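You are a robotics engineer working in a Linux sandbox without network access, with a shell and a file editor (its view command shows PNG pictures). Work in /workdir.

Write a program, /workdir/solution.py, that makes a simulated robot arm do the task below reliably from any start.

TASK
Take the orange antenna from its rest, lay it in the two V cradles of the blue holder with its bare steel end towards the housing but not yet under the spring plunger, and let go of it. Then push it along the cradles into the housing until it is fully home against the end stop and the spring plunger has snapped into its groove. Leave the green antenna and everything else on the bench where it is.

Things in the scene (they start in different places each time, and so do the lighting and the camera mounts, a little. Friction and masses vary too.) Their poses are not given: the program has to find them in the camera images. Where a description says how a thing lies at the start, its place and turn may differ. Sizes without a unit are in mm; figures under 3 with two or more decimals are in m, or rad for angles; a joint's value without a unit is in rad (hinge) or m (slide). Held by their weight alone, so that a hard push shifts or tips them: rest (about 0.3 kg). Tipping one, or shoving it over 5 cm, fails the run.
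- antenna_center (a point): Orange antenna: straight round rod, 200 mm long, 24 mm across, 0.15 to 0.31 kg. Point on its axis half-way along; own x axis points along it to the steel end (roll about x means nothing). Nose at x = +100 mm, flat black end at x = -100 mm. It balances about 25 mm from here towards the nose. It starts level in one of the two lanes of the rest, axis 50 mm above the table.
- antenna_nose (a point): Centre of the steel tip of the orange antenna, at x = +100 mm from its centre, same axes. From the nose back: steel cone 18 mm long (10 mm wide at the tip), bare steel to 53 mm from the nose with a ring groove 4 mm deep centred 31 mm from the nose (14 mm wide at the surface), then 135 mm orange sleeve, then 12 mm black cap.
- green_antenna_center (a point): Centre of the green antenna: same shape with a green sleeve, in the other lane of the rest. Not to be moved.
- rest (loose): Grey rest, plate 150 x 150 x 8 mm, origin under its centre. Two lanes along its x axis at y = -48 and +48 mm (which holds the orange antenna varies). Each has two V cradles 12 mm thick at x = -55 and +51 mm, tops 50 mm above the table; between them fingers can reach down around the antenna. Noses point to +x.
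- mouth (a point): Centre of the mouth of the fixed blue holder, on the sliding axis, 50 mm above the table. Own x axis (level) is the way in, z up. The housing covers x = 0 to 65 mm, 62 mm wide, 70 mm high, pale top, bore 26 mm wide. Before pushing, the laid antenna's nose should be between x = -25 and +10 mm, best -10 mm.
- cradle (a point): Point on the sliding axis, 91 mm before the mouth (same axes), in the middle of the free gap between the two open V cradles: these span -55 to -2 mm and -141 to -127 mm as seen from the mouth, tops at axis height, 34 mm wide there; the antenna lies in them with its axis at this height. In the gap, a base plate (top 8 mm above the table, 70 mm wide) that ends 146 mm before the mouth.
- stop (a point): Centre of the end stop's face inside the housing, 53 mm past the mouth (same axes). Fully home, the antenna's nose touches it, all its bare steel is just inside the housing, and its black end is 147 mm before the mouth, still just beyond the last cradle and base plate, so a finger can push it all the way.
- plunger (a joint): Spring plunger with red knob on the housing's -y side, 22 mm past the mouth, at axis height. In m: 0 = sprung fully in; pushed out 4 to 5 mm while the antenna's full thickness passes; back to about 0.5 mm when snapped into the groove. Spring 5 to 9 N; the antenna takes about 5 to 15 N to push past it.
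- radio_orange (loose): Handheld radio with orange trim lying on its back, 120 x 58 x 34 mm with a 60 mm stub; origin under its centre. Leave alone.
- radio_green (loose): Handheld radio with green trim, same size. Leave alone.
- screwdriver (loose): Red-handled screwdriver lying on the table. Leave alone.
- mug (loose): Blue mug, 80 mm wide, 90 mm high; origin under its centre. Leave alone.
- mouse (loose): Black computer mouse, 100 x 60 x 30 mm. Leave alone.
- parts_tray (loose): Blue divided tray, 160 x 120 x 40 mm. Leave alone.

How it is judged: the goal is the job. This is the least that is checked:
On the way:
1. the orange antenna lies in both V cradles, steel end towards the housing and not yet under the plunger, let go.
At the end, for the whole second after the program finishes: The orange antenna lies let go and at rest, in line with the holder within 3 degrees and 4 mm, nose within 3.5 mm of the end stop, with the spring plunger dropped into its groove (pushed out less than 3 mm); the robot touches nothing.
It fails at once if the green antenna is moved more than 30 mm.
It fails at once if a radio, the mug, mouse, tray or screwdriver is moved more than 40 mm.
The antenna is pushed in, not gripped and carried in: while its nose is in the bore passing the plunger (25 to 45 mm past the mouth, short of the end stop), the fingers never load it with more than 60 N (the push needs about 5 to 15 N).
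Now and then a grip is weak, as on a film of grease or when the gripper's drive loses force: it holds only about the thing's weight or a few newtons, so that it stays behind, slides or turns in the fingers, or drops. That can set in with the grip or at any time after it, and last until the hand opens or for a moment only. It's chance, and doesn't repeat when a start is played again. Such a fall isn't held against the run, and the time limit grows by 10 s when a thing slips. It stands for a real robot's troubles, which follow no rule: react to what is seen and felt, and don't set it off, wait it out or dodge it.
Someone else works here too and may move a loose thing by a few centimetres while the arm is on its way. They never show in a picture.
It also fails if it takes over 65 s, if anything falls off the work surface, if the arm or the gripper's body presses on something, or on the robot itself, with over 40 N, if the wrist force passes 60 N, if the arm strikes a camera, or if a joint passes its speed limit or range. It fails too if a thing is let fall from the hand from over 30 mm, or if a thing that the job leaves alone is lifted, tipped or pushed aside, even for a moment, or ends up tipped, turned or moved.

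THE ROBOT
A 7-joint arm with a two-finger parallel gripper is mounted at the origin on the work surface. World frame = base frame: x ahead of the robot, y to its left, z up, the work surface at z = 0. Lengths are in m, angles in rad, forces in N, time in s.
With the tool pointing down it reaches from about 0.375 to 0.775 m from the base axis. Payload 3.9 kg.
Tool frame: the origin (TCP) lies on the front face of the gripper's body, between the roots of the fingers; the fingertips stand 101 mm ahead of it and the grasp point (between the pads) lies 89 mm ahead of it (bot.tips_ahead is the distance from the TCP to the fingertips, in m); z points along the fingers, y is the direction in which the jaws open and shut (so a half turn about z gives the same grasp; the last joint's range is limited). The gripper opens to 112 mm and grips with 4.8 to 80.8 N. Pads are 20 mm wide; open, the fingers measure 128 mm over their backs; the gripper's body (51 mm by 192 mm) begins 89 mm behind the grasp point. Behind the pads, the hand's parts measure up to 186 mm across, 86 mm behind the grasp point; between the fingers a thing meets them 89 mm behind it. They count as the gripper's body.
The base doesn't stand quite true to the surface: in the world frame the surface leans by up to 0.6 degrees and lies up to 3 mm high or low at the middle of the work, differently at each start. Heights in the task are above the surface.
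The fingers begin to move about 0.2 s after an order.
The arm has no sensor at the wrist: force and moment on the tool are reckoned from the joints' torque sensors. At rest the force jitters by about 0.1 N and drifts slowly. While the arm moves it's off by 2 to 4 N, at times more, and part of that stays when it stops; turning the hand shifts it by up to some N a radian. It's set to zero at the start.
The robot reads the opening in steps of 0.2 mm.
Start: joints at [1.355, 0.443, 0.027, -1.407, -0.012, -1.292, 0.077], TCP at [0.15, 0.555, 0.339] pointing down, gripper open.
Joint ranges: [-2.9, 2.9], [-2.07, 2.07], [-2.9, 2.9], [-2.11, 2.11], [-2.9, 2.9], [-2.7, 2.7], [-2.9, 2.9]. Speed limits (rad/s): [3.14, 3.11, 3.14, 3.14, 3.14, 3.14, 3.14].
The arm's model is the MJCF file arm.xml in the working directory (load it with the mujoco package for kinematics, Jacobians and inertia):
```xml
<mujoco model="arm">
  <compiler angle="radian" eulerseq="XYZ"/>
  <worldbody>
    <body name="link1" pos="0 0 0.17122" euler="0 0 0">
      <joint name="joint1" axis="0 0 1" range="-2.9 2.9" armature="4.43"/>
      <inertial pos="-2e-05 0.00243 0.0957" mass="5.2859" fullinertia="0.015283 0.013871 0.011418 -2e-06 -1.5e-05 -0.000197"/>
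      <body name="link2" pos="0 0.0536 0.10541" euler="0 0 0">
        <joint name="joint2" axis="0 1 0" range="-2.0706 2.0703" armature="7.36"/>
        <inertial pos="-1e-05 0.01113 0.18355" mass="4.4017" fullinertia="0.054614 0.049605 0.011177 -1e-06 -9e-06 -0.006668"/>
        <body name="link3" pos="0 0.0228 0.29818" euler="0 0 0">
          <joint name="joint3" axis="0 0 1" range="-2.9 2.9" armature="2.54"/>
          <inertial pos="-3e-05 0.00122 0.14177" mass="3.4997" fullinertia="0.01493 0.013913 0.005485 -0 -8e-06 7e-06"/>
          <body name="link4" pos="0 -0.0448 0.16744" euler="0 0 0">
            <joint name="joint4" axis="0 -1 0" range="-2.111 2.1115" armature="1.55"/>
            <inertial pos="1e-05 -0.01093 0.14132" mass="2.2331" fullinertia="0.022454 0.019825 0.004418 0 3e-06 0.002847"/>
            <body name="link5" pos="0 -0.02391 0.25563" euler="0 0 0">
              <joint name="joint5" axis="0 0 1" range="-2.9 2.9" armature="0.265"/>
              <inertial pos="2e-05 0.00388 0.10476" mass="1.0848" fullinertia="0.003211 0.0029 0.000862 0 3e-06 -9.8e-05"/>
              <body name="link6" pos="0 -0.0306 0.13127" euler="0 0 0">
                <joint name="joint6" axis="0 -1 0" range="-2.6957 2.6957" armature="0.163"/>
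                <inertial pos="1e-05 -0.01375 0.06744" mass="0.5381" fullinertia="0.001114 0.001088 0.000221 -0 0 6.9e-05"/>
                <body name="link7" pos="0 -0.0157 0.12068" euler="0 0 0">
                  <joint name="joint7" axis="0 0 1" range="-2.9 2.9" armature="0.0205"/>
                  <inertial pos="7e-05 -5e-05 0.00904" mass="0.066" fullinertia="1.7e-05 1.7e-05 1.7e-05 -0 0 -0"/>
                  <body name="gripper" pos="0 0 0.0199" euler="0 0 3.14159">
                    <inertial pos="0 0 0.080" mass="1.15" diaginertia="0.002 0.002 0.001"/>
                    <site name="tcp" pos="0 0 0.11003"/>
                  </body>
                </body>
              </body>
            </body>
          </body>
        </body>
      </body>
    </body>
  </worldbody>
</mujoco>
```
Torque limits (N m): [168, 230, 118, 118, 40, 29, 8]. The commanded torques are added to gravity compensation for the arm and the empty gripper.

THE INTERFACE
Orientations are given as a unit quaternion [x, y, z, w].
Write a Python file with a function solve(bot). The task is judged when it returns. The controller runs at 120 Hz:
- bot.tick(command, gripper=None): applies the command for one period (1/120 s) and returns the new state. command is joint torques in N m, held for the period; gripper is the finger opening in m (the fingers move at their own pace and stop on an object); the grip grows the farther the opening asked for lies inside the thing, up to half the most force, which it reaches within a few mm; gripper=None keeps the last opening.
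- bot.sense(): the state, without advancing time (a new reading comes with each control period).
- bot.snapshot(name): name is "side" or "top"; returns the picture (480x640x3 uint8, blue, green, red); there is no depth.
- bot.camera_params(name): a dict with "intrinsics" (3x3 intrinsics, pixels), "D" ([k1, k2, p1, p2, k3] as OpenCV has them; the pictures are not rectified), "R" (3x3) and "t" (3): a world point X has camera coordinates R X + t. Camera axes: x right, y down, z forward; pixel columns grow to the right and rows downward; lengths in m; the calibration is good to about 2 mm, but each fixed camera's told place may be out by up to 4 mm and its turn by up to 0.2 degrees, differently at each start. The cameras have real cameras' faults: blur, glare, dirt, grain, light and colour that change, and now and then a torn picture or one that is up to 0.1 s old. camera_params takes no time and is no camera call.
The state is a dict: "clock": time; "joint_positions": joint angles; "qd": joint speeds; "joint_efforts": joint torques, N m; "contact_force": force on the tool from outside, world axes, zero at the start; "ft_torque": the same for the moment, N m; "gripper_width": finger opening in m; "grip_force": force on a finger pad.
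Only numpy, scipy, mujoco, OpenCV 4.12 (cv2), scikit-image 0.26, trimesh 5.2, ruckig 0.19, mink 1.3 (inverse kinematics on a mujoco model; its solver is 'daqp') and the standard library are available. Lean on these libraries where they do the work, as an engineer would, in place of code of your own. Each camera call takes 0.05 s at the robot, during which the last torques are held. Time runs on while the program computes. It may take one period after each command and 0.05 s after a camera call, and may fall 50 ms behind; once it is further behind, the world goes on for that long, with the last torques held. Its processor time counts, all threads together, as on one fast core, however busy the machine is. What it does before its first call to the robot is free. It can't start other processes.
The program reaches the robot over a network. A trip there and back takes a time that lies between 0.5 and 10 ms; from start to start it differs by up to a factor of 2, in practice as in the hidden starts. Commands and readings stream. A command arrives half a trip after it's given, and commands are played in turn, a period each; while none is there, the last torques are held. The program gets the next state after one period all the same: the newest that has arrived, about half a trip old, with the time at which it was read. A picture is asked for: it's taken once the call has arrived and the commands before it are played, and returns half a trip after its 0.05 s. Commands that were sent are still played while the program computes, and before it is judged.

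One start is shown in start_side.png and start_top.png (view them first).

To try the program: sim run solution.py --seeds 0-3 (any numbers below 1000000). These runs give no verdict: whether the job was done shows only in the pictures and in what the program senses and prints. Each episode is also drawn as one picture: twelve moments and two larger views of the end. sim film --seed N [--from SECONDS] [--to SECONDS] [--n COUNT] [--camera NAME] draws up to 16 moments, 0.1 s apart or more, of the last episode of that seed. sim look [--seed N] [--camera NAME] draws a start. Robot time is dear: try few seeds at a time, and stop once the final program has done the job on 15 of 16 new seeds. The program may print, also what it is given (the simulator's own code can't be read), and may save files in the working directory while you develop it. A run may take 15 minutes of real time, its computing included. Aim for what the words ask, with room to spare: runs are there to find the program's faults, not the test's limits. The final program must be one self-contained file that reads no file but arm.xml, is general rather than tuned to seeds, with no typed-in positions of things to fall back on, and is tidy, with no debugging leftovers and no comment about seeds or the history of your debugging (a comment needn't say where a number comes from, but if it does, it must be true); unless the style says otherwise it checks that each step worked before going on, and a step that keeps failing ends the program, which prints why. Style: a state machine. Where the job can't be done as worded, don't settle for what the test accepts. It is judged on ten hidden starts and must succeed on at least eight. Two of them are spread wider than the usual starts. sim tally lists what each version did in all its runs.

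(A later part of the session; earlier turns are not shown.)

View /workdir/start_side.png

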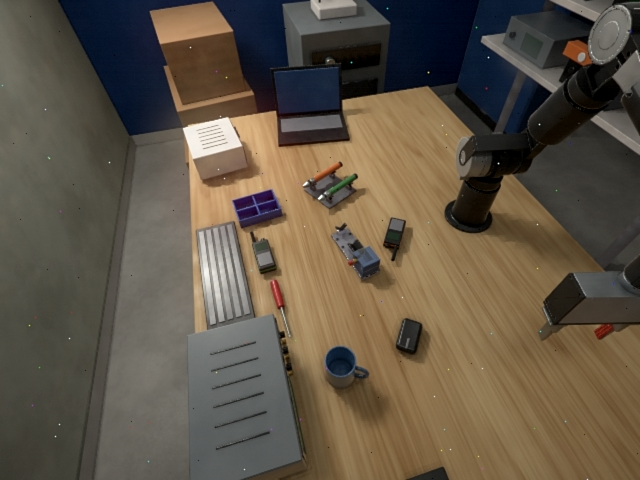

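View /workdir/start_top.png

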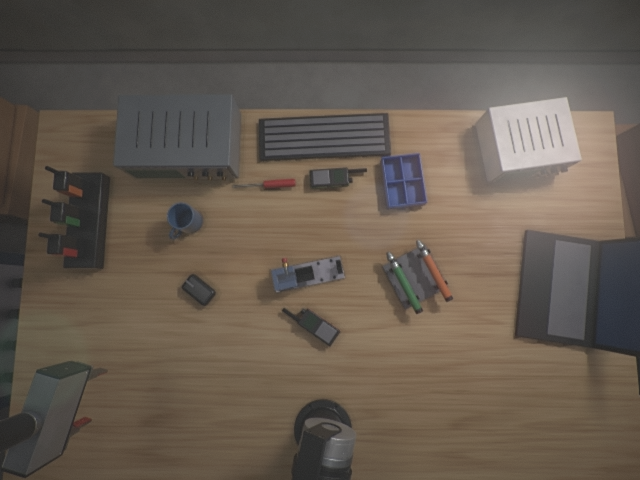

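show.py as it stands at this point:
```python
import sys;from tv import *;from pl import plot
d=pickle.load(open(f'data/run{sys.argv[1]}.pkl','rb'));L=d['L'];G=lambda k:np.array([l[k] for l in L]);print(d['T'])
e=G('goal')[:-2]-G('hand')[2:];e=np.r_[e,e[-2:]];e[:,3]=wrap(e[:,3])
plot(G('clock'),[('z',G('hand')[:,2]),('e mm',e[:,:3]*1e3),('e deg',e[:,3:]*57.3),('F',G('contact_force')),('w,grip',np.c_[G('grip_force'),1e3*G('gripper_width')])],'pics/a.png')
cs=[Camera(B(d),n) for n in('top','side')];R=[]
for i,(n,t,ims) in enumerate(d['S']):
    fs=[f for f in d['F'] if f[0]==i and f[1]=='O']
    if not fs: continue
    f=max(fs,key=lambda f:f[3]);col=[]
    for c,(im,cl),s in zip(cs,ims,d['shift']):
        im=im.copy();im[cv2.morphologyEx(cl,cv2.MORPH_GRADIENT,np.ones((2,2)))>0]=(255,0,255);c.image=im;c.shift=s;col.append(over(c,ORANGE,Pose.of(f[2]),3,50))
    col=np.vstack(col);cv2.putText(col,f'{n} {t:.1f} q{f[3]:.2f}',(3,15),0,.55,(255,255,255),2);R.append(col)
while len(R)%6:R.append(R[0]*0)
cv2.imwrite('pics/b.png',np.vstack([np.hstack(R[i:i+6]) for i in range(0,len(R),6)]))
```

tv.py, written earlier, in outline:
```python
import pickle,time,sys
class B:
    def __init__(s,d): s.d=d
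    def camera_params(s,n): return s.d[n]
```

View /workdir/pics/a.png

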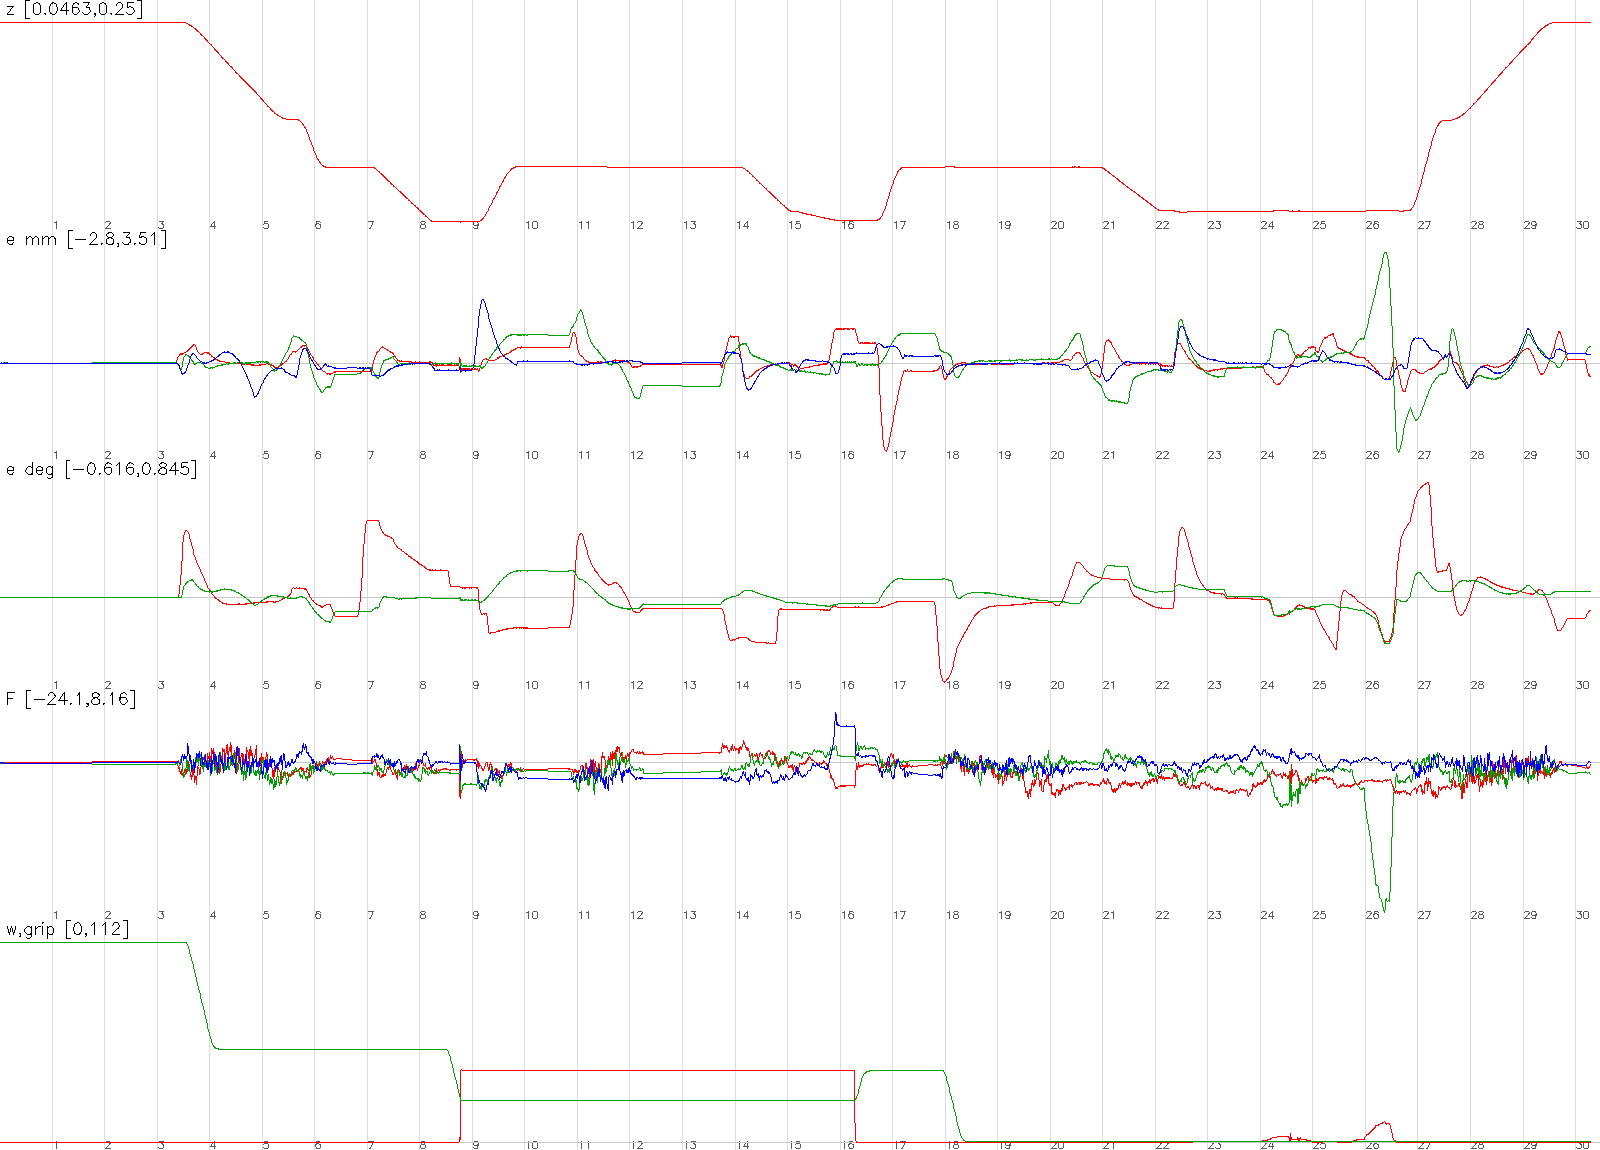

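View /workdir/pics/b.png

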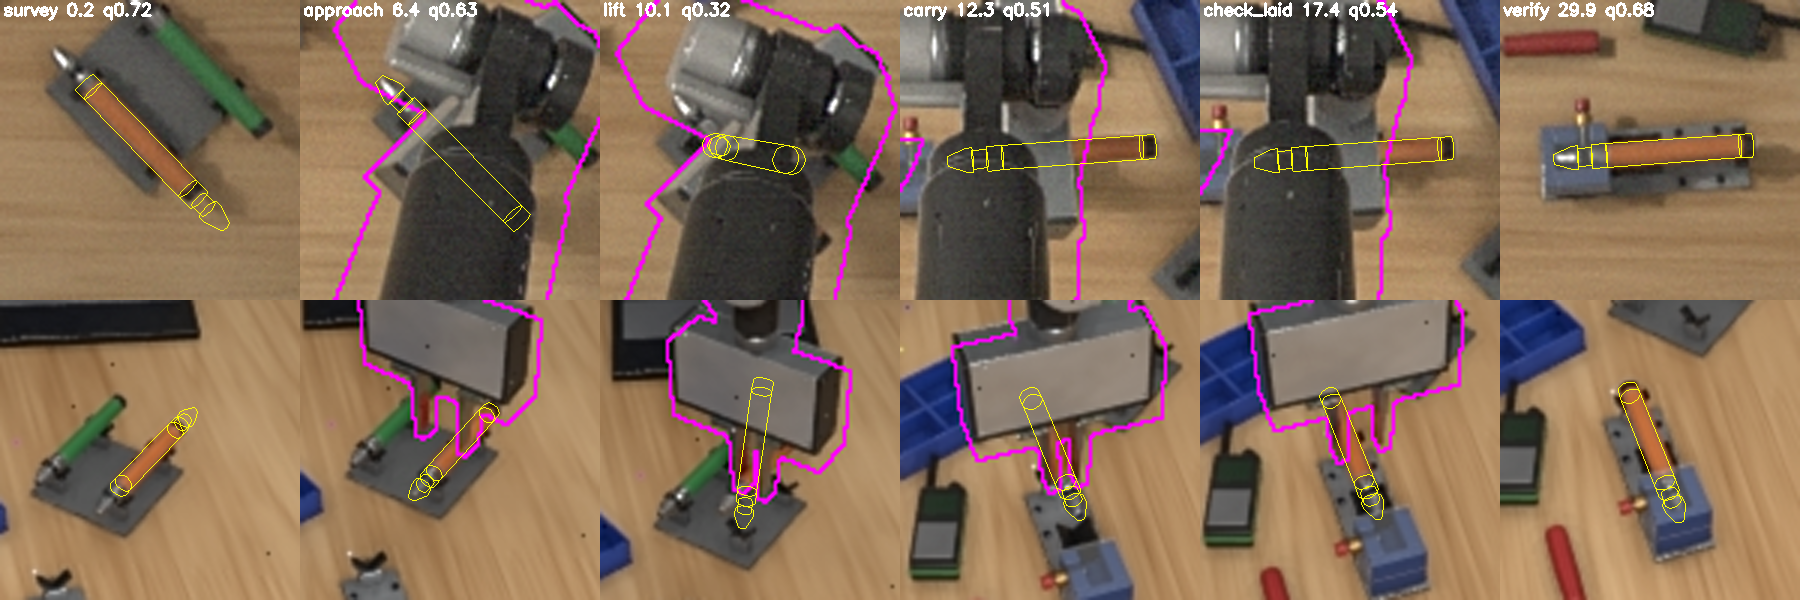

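```bash
cd /workdir; python show.py 1; cp pics/b.png pics/c.png; cp pics/a.png pics/d.png; python show.py 0
```

View /workdir/pics/a.png

View /workdir/pics/b.png

View /workdir/pics/c.png

View /workdir/pics/d.png

```text
[('survey', 0.0), ('approach', 0.1583), ('grasp', 7.0), ('lift', 9.5), ('carry', 10.55), ('lay', 14.3333), ('check_laid', 19.1083), ('enter', 19.2667), ('push', 24.025), ('verify', 29.125)]
[('survey', 0.0), ('approach', 0.1583), ('grasp', 6.5833), ('lift', 9.05), ('carry', 10.1417), ('lay', 12.1583), ('carry', 15.8333), ('lay', 16.4917), ('carry', 20.3417), ('lay', 21.0333), ('carry', 24.375), ('lay', 25.3)]
```

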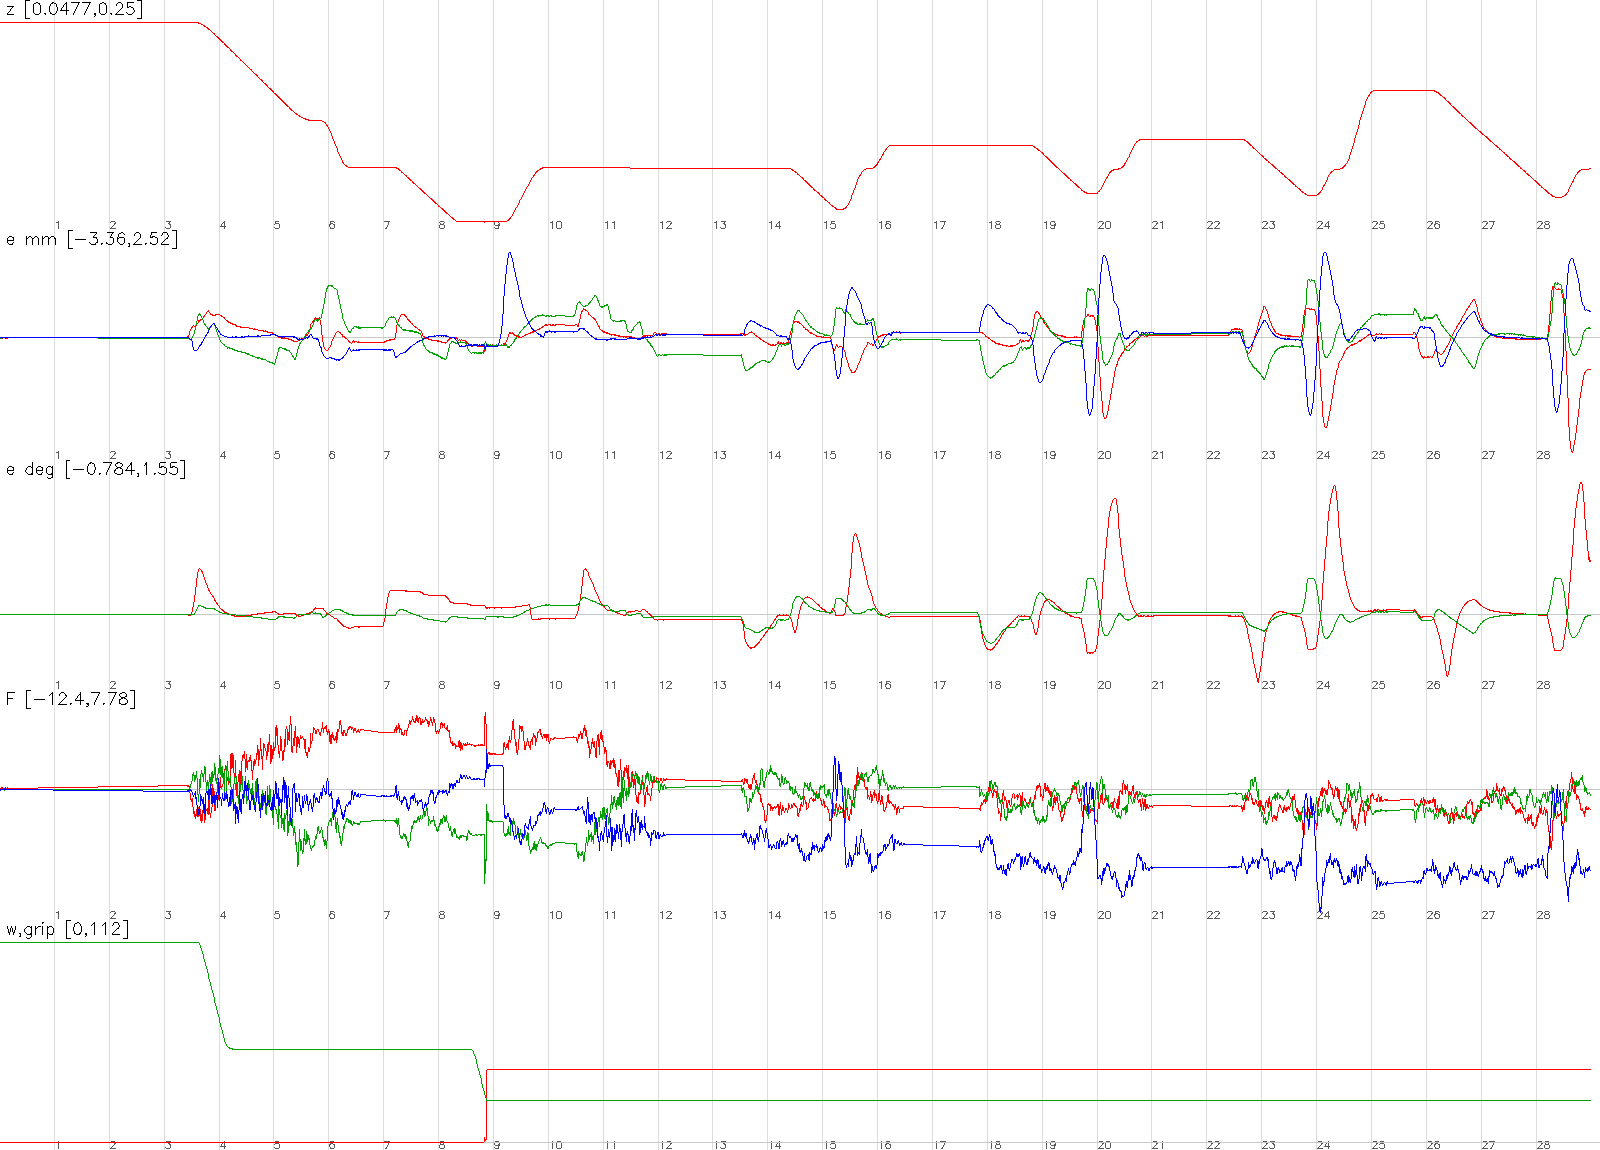

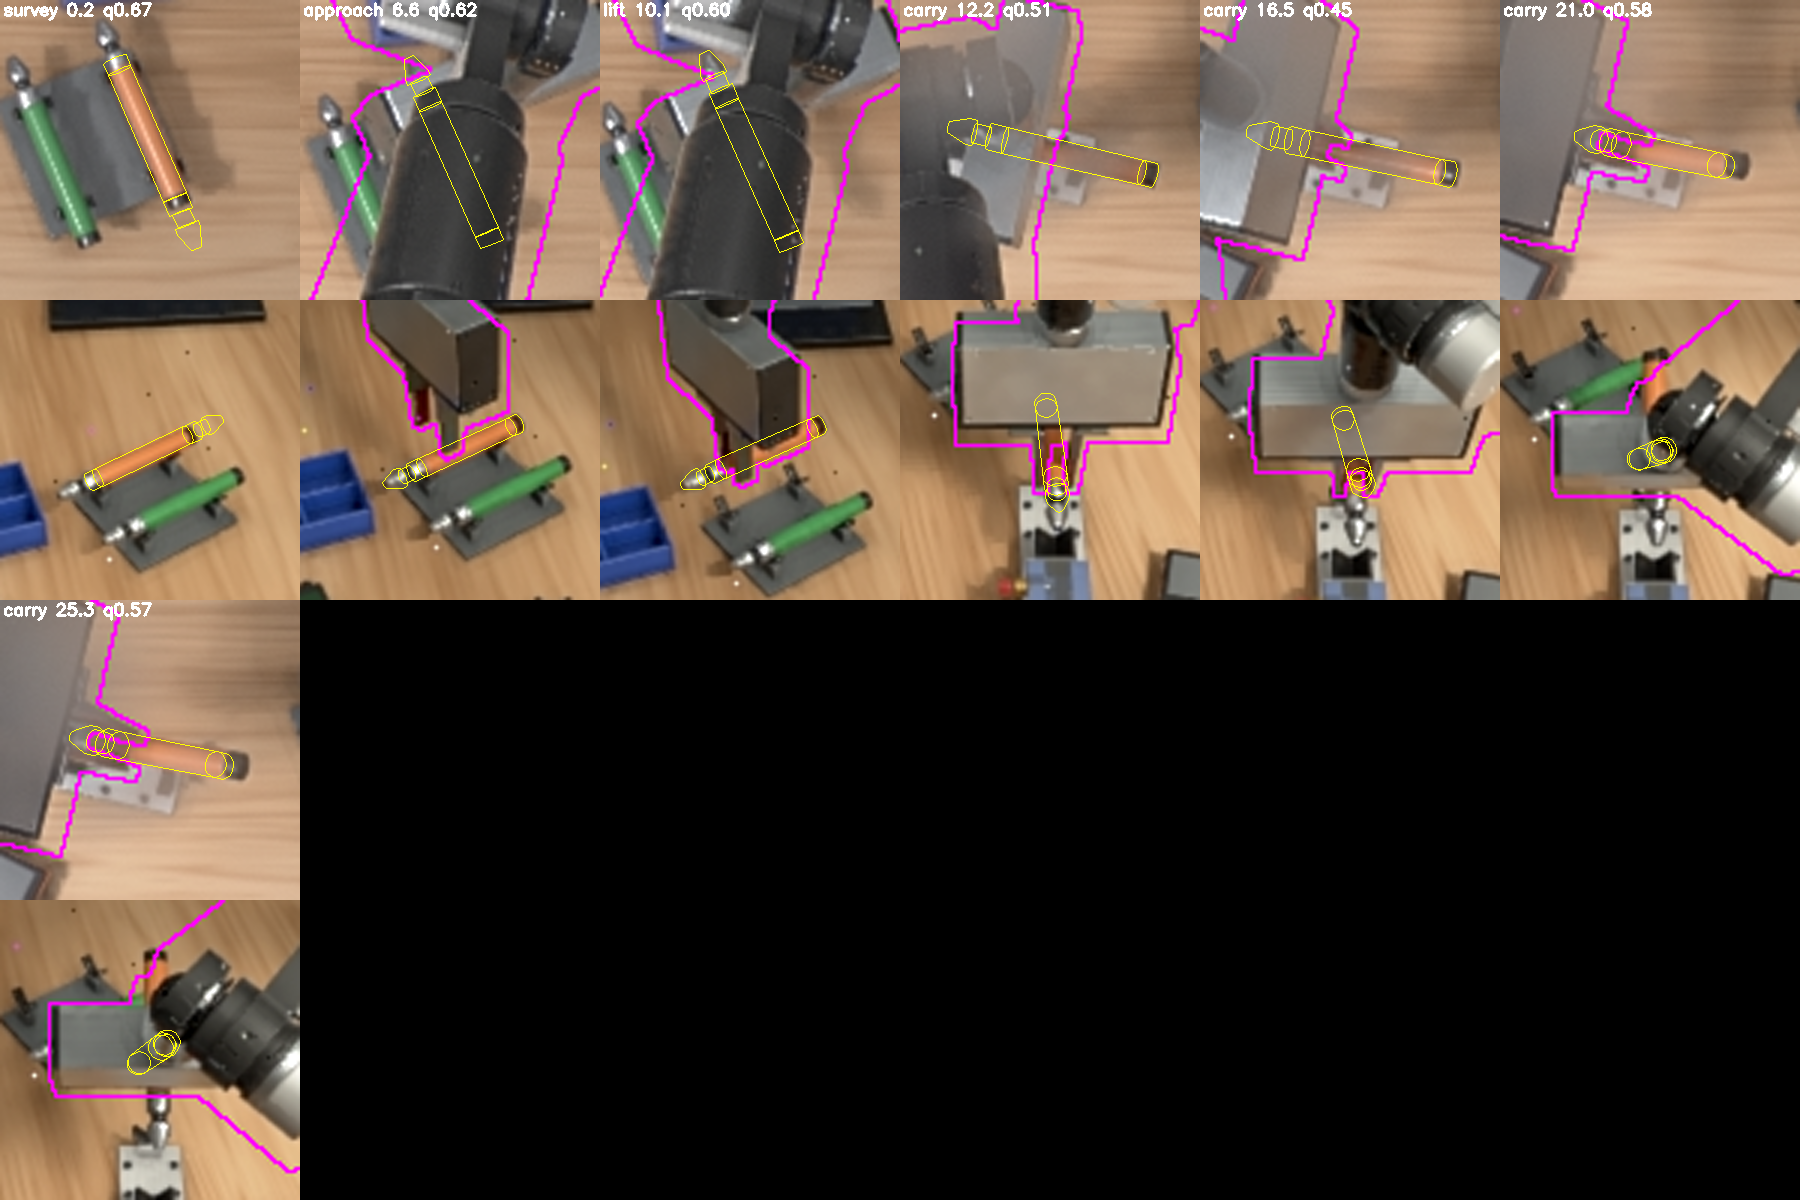

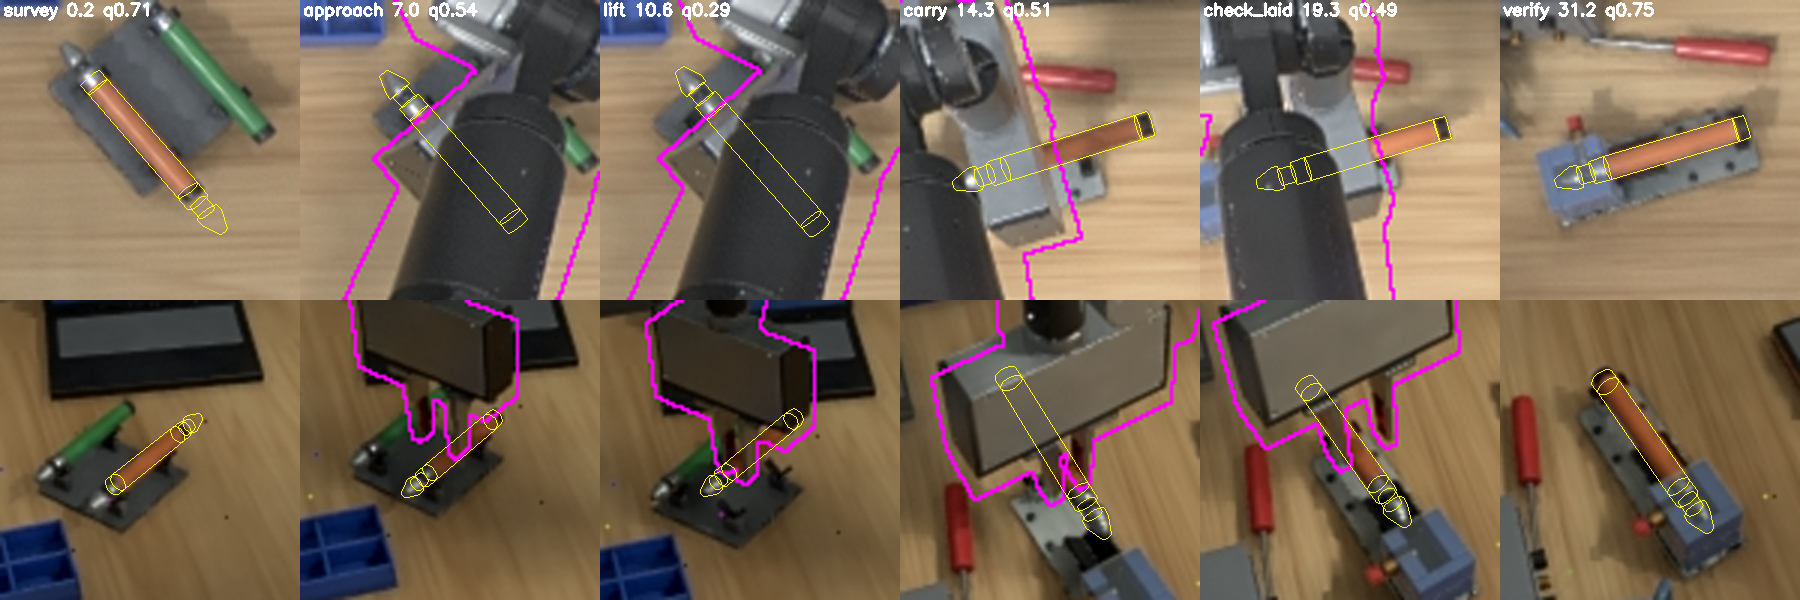

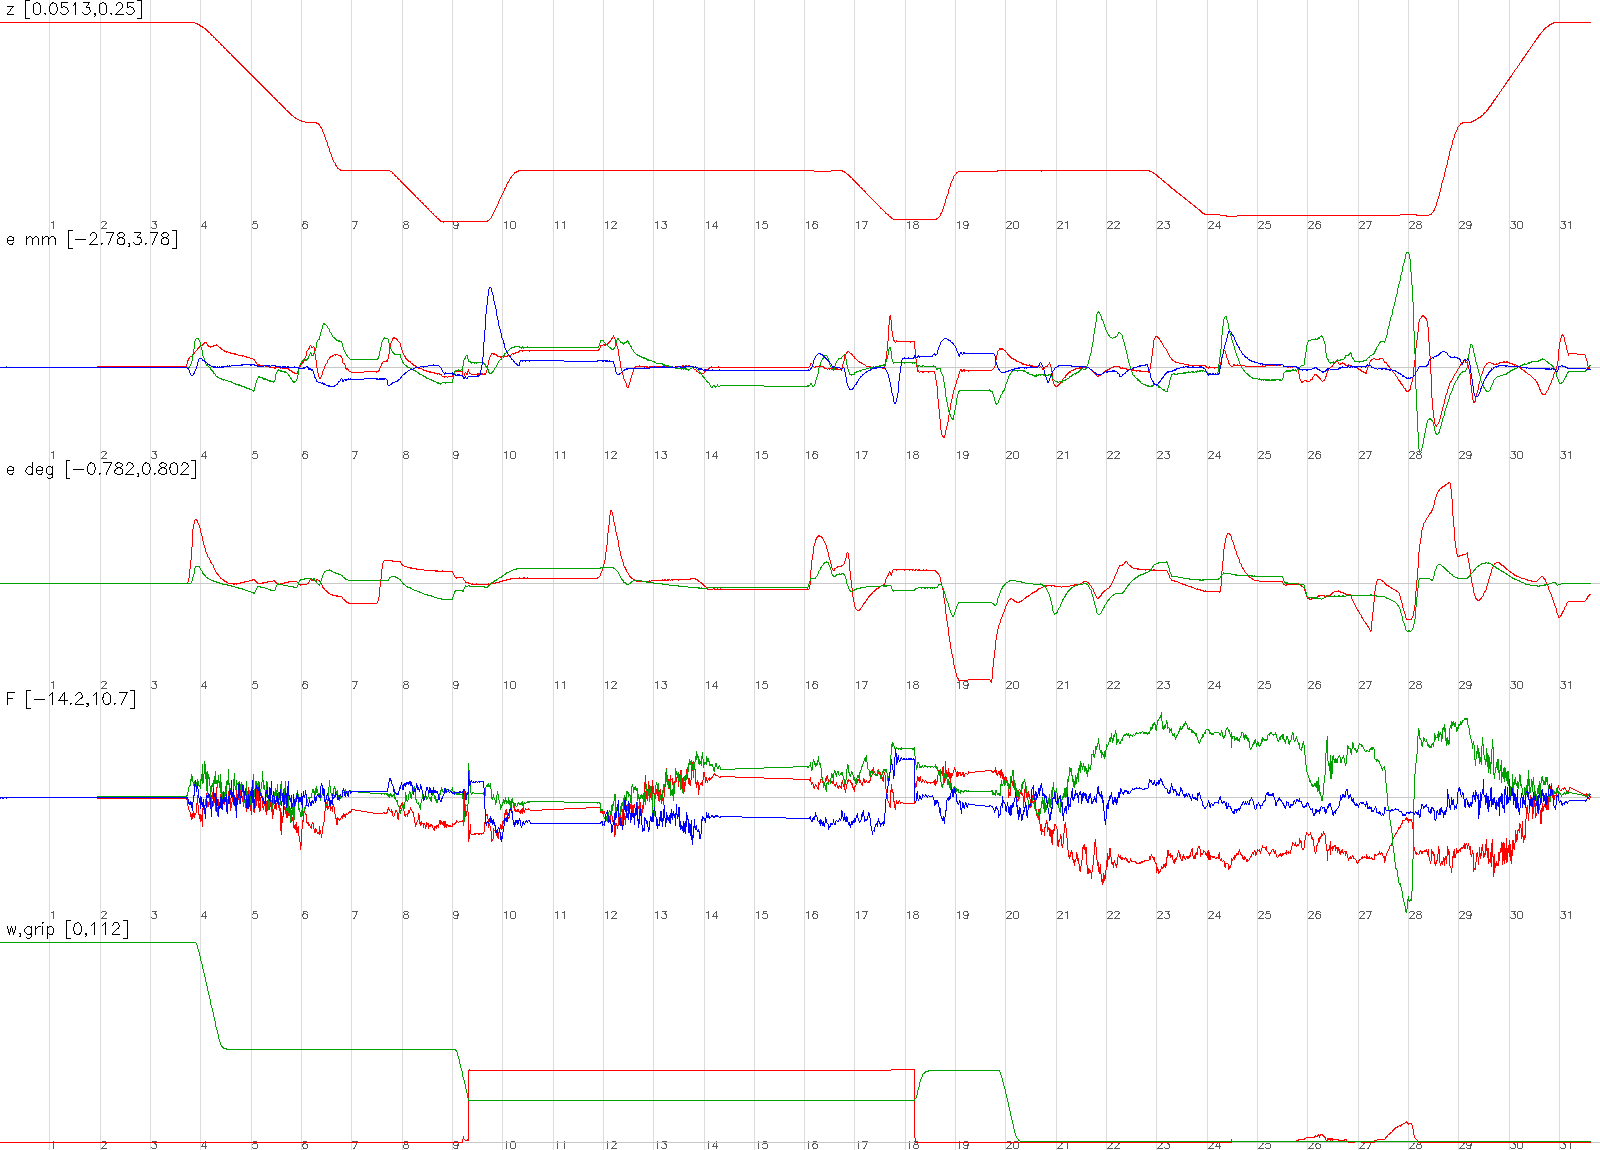

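```bash
cd /workdir; cat > t2.py <<'E'
from tv import *
np.set_printoptions(precision=2,suppress=True,linewidth=200)
for s in range(3):
    d=pickle.load(open(f'data/run{s}.pkl','rb'))
    for k,w in((0,np.s_[90:170,100:400]),(1,np.s_[20:300,140:260])):
        g=lambda S:S[2][k][0][w].mean(2)
        print(s,k,np.array([cv2.phaseCorrelate(g(d['S'][0]),g(S),cv2.createHanningWindow(g(S).shape[::-1],6))[0] for S in d['S']]).ravel())
    H=Pose.of(d['F'][0][2]);print([ (d['S'][f[0]][0],H.local(f[2][:3])*1e3,round(f[2][4],2)) for f in d['F'] if f[1]=='O' and f[0]>3][-2:])
for i in range(24):
    d=pickle.load(open(f'data/s{i}.pkl','rb'));cs=[Camera(B(d),n) for n in('top','side')]
    for c in cs:c.load(d[c.name+'_im'][:3],[])
    o=[]
    for sh in(ORANGE,GREEN):
        f=find_antenna(cs,sh,[.05]);r=f.pose;g=fit(cs,sh,Pose(r.world([2*SLEEVE_MIDDLE,0,0]),r.yaw+np.pi),[.03,.03,.02,.2,.3])
        o+=[np.degrees(wrap(r.yaw)),f.quality-g.quality,end_contrast(cs,r),end_contrast(cs,g.pose)]
    print(i,np.array(o))
E
OMP_NUM_THREADS=1 python t2.py
```

```text
0 0 [ 0.    0.   -0.    0.02  0.01  0.01 -0.01  0.04 -0.02  0.03 -0.02 -0.   -0.01  0.02]
0 1 [ 0.    0.   -0.04 -0.01 -0.03 -0.01  0.01 -0.03  0.02 -0.02  0.   -0.02  0.01 -0.  ]
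[('carry', array([-110.94,   -5.96,   58.85]), np.float64(1.06)), ('carry', array([-123.67,   -4.02,  128.58]), np.float64(0.9))]
1 0 [ 0.    0.   -0.    0.04 -0.04  0.   -0.04  0.   -0.02  0.02 -0.03  0.01]
1 1 [ 0.    0.    0.   -0.    0.   -0.01  0.02  0.08 -0.    0.04 -0.02  0.01]
[('check_laid', array([-107.95,    0.39,    0.58]), np.float64(0.01)), ('verify', array([-44.05,  -0.44,  -0.06]), np.float64(0.0))]
2 0 [ 0.    0.    0.1   0.04  0.08  0.09  0.07  0.03 -0.    0.03  0.01  0.01]
2 1 [ 0.    0.    0.01 -0.   -0.   -0.   -0.   -0.01 -0.01 -0.02  0.01 -0.  ]
[('check_laid', array([-109.65,   -0.04,    0.05]), np.float64(-0.0)), ('verify', array([-45.92,  -1.34,  -0.07]), np.float64(0.0))]
0 [21.84  0.01  0.75 -0.46 21.9   0.    0.76 -0.56]
1 [39.06 -0.04  1.   -0.16 39.87 -0.    0.79 -0.28]
2 [44.08 -0.04  0.91 -0.34 44.12 -0.03  0.88 -0.18]
3 [14.24  0.01  1.17 -1.   14.65 -0.02  1.01 -0.52]
4 [22.59 -0.02  1.15 -0.27 22.41  0.02  1.1  -0.12]
5 [16.55 -0.01  1.   -0.51 16.92 -0.02  0.91 -0.36]
6 [25.   -0.01  0.95 -0.42 25.12 -0.    0.84 -0.25]
7 [29.87  0.02  0.85 -0.58 30.53 -0.02  0.72 -0.15]
8 [22.43  0.    0.73 -0.48 22.34  0.02  0.73 -0.31]
9 [65.5  -0.02  0.76 -0.12 65.79  0.    0.74 -0.09]
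10 [32.36  0.02  0.88 -0.59 32.52  0.01  0.96 -0.72]
11 [40.08 -0.04  0.43 -0.1  39.87 -0.01  0.32 -0.39]
12 [21.85 -0.04  0.96 -0.39 21.73 -0.01  0.92 -0.43]
13 [22.23 -0.03  1.18 -0.75 22.01  0.    1.12 -1.07]
14 [26.25 -0.01  0.8  -0.22 26.7  -0.03  0.83 -0.25]
15 [19.78 -0.02  1.01 -0.85 19.58  0.01  1.04 -0.86]
16 [47.74 -0.03  0.4  -0.31 48.19  0.02  0.41 -0.35]
17 [32.12 -0.06  0.81 -0.04 31.93 -0.02  0.74 -0.05]
18 [ 1.54 -0.03  0.82 -0.52  2.04  0.01  0.8  -0.54]
19 [ 4.82 -0.02  0.9  -0.78  4.86  0.01  0.86 -0.78]
20 [42.08 -0.02  1.01 -0.15 43.11 -0.01  0.78 -0.24]
21 [34.11  0.01  0.76 -0.59 34.31 -0.02  0.75 -0.53]
22 [11.75 -0.02  1.19 -0.67 12.15 -0.04  0.99 -0.58]
23 [10.92 -0.05  1.15 -0.6  11.11 -0.02  0.69 -0.31]
```

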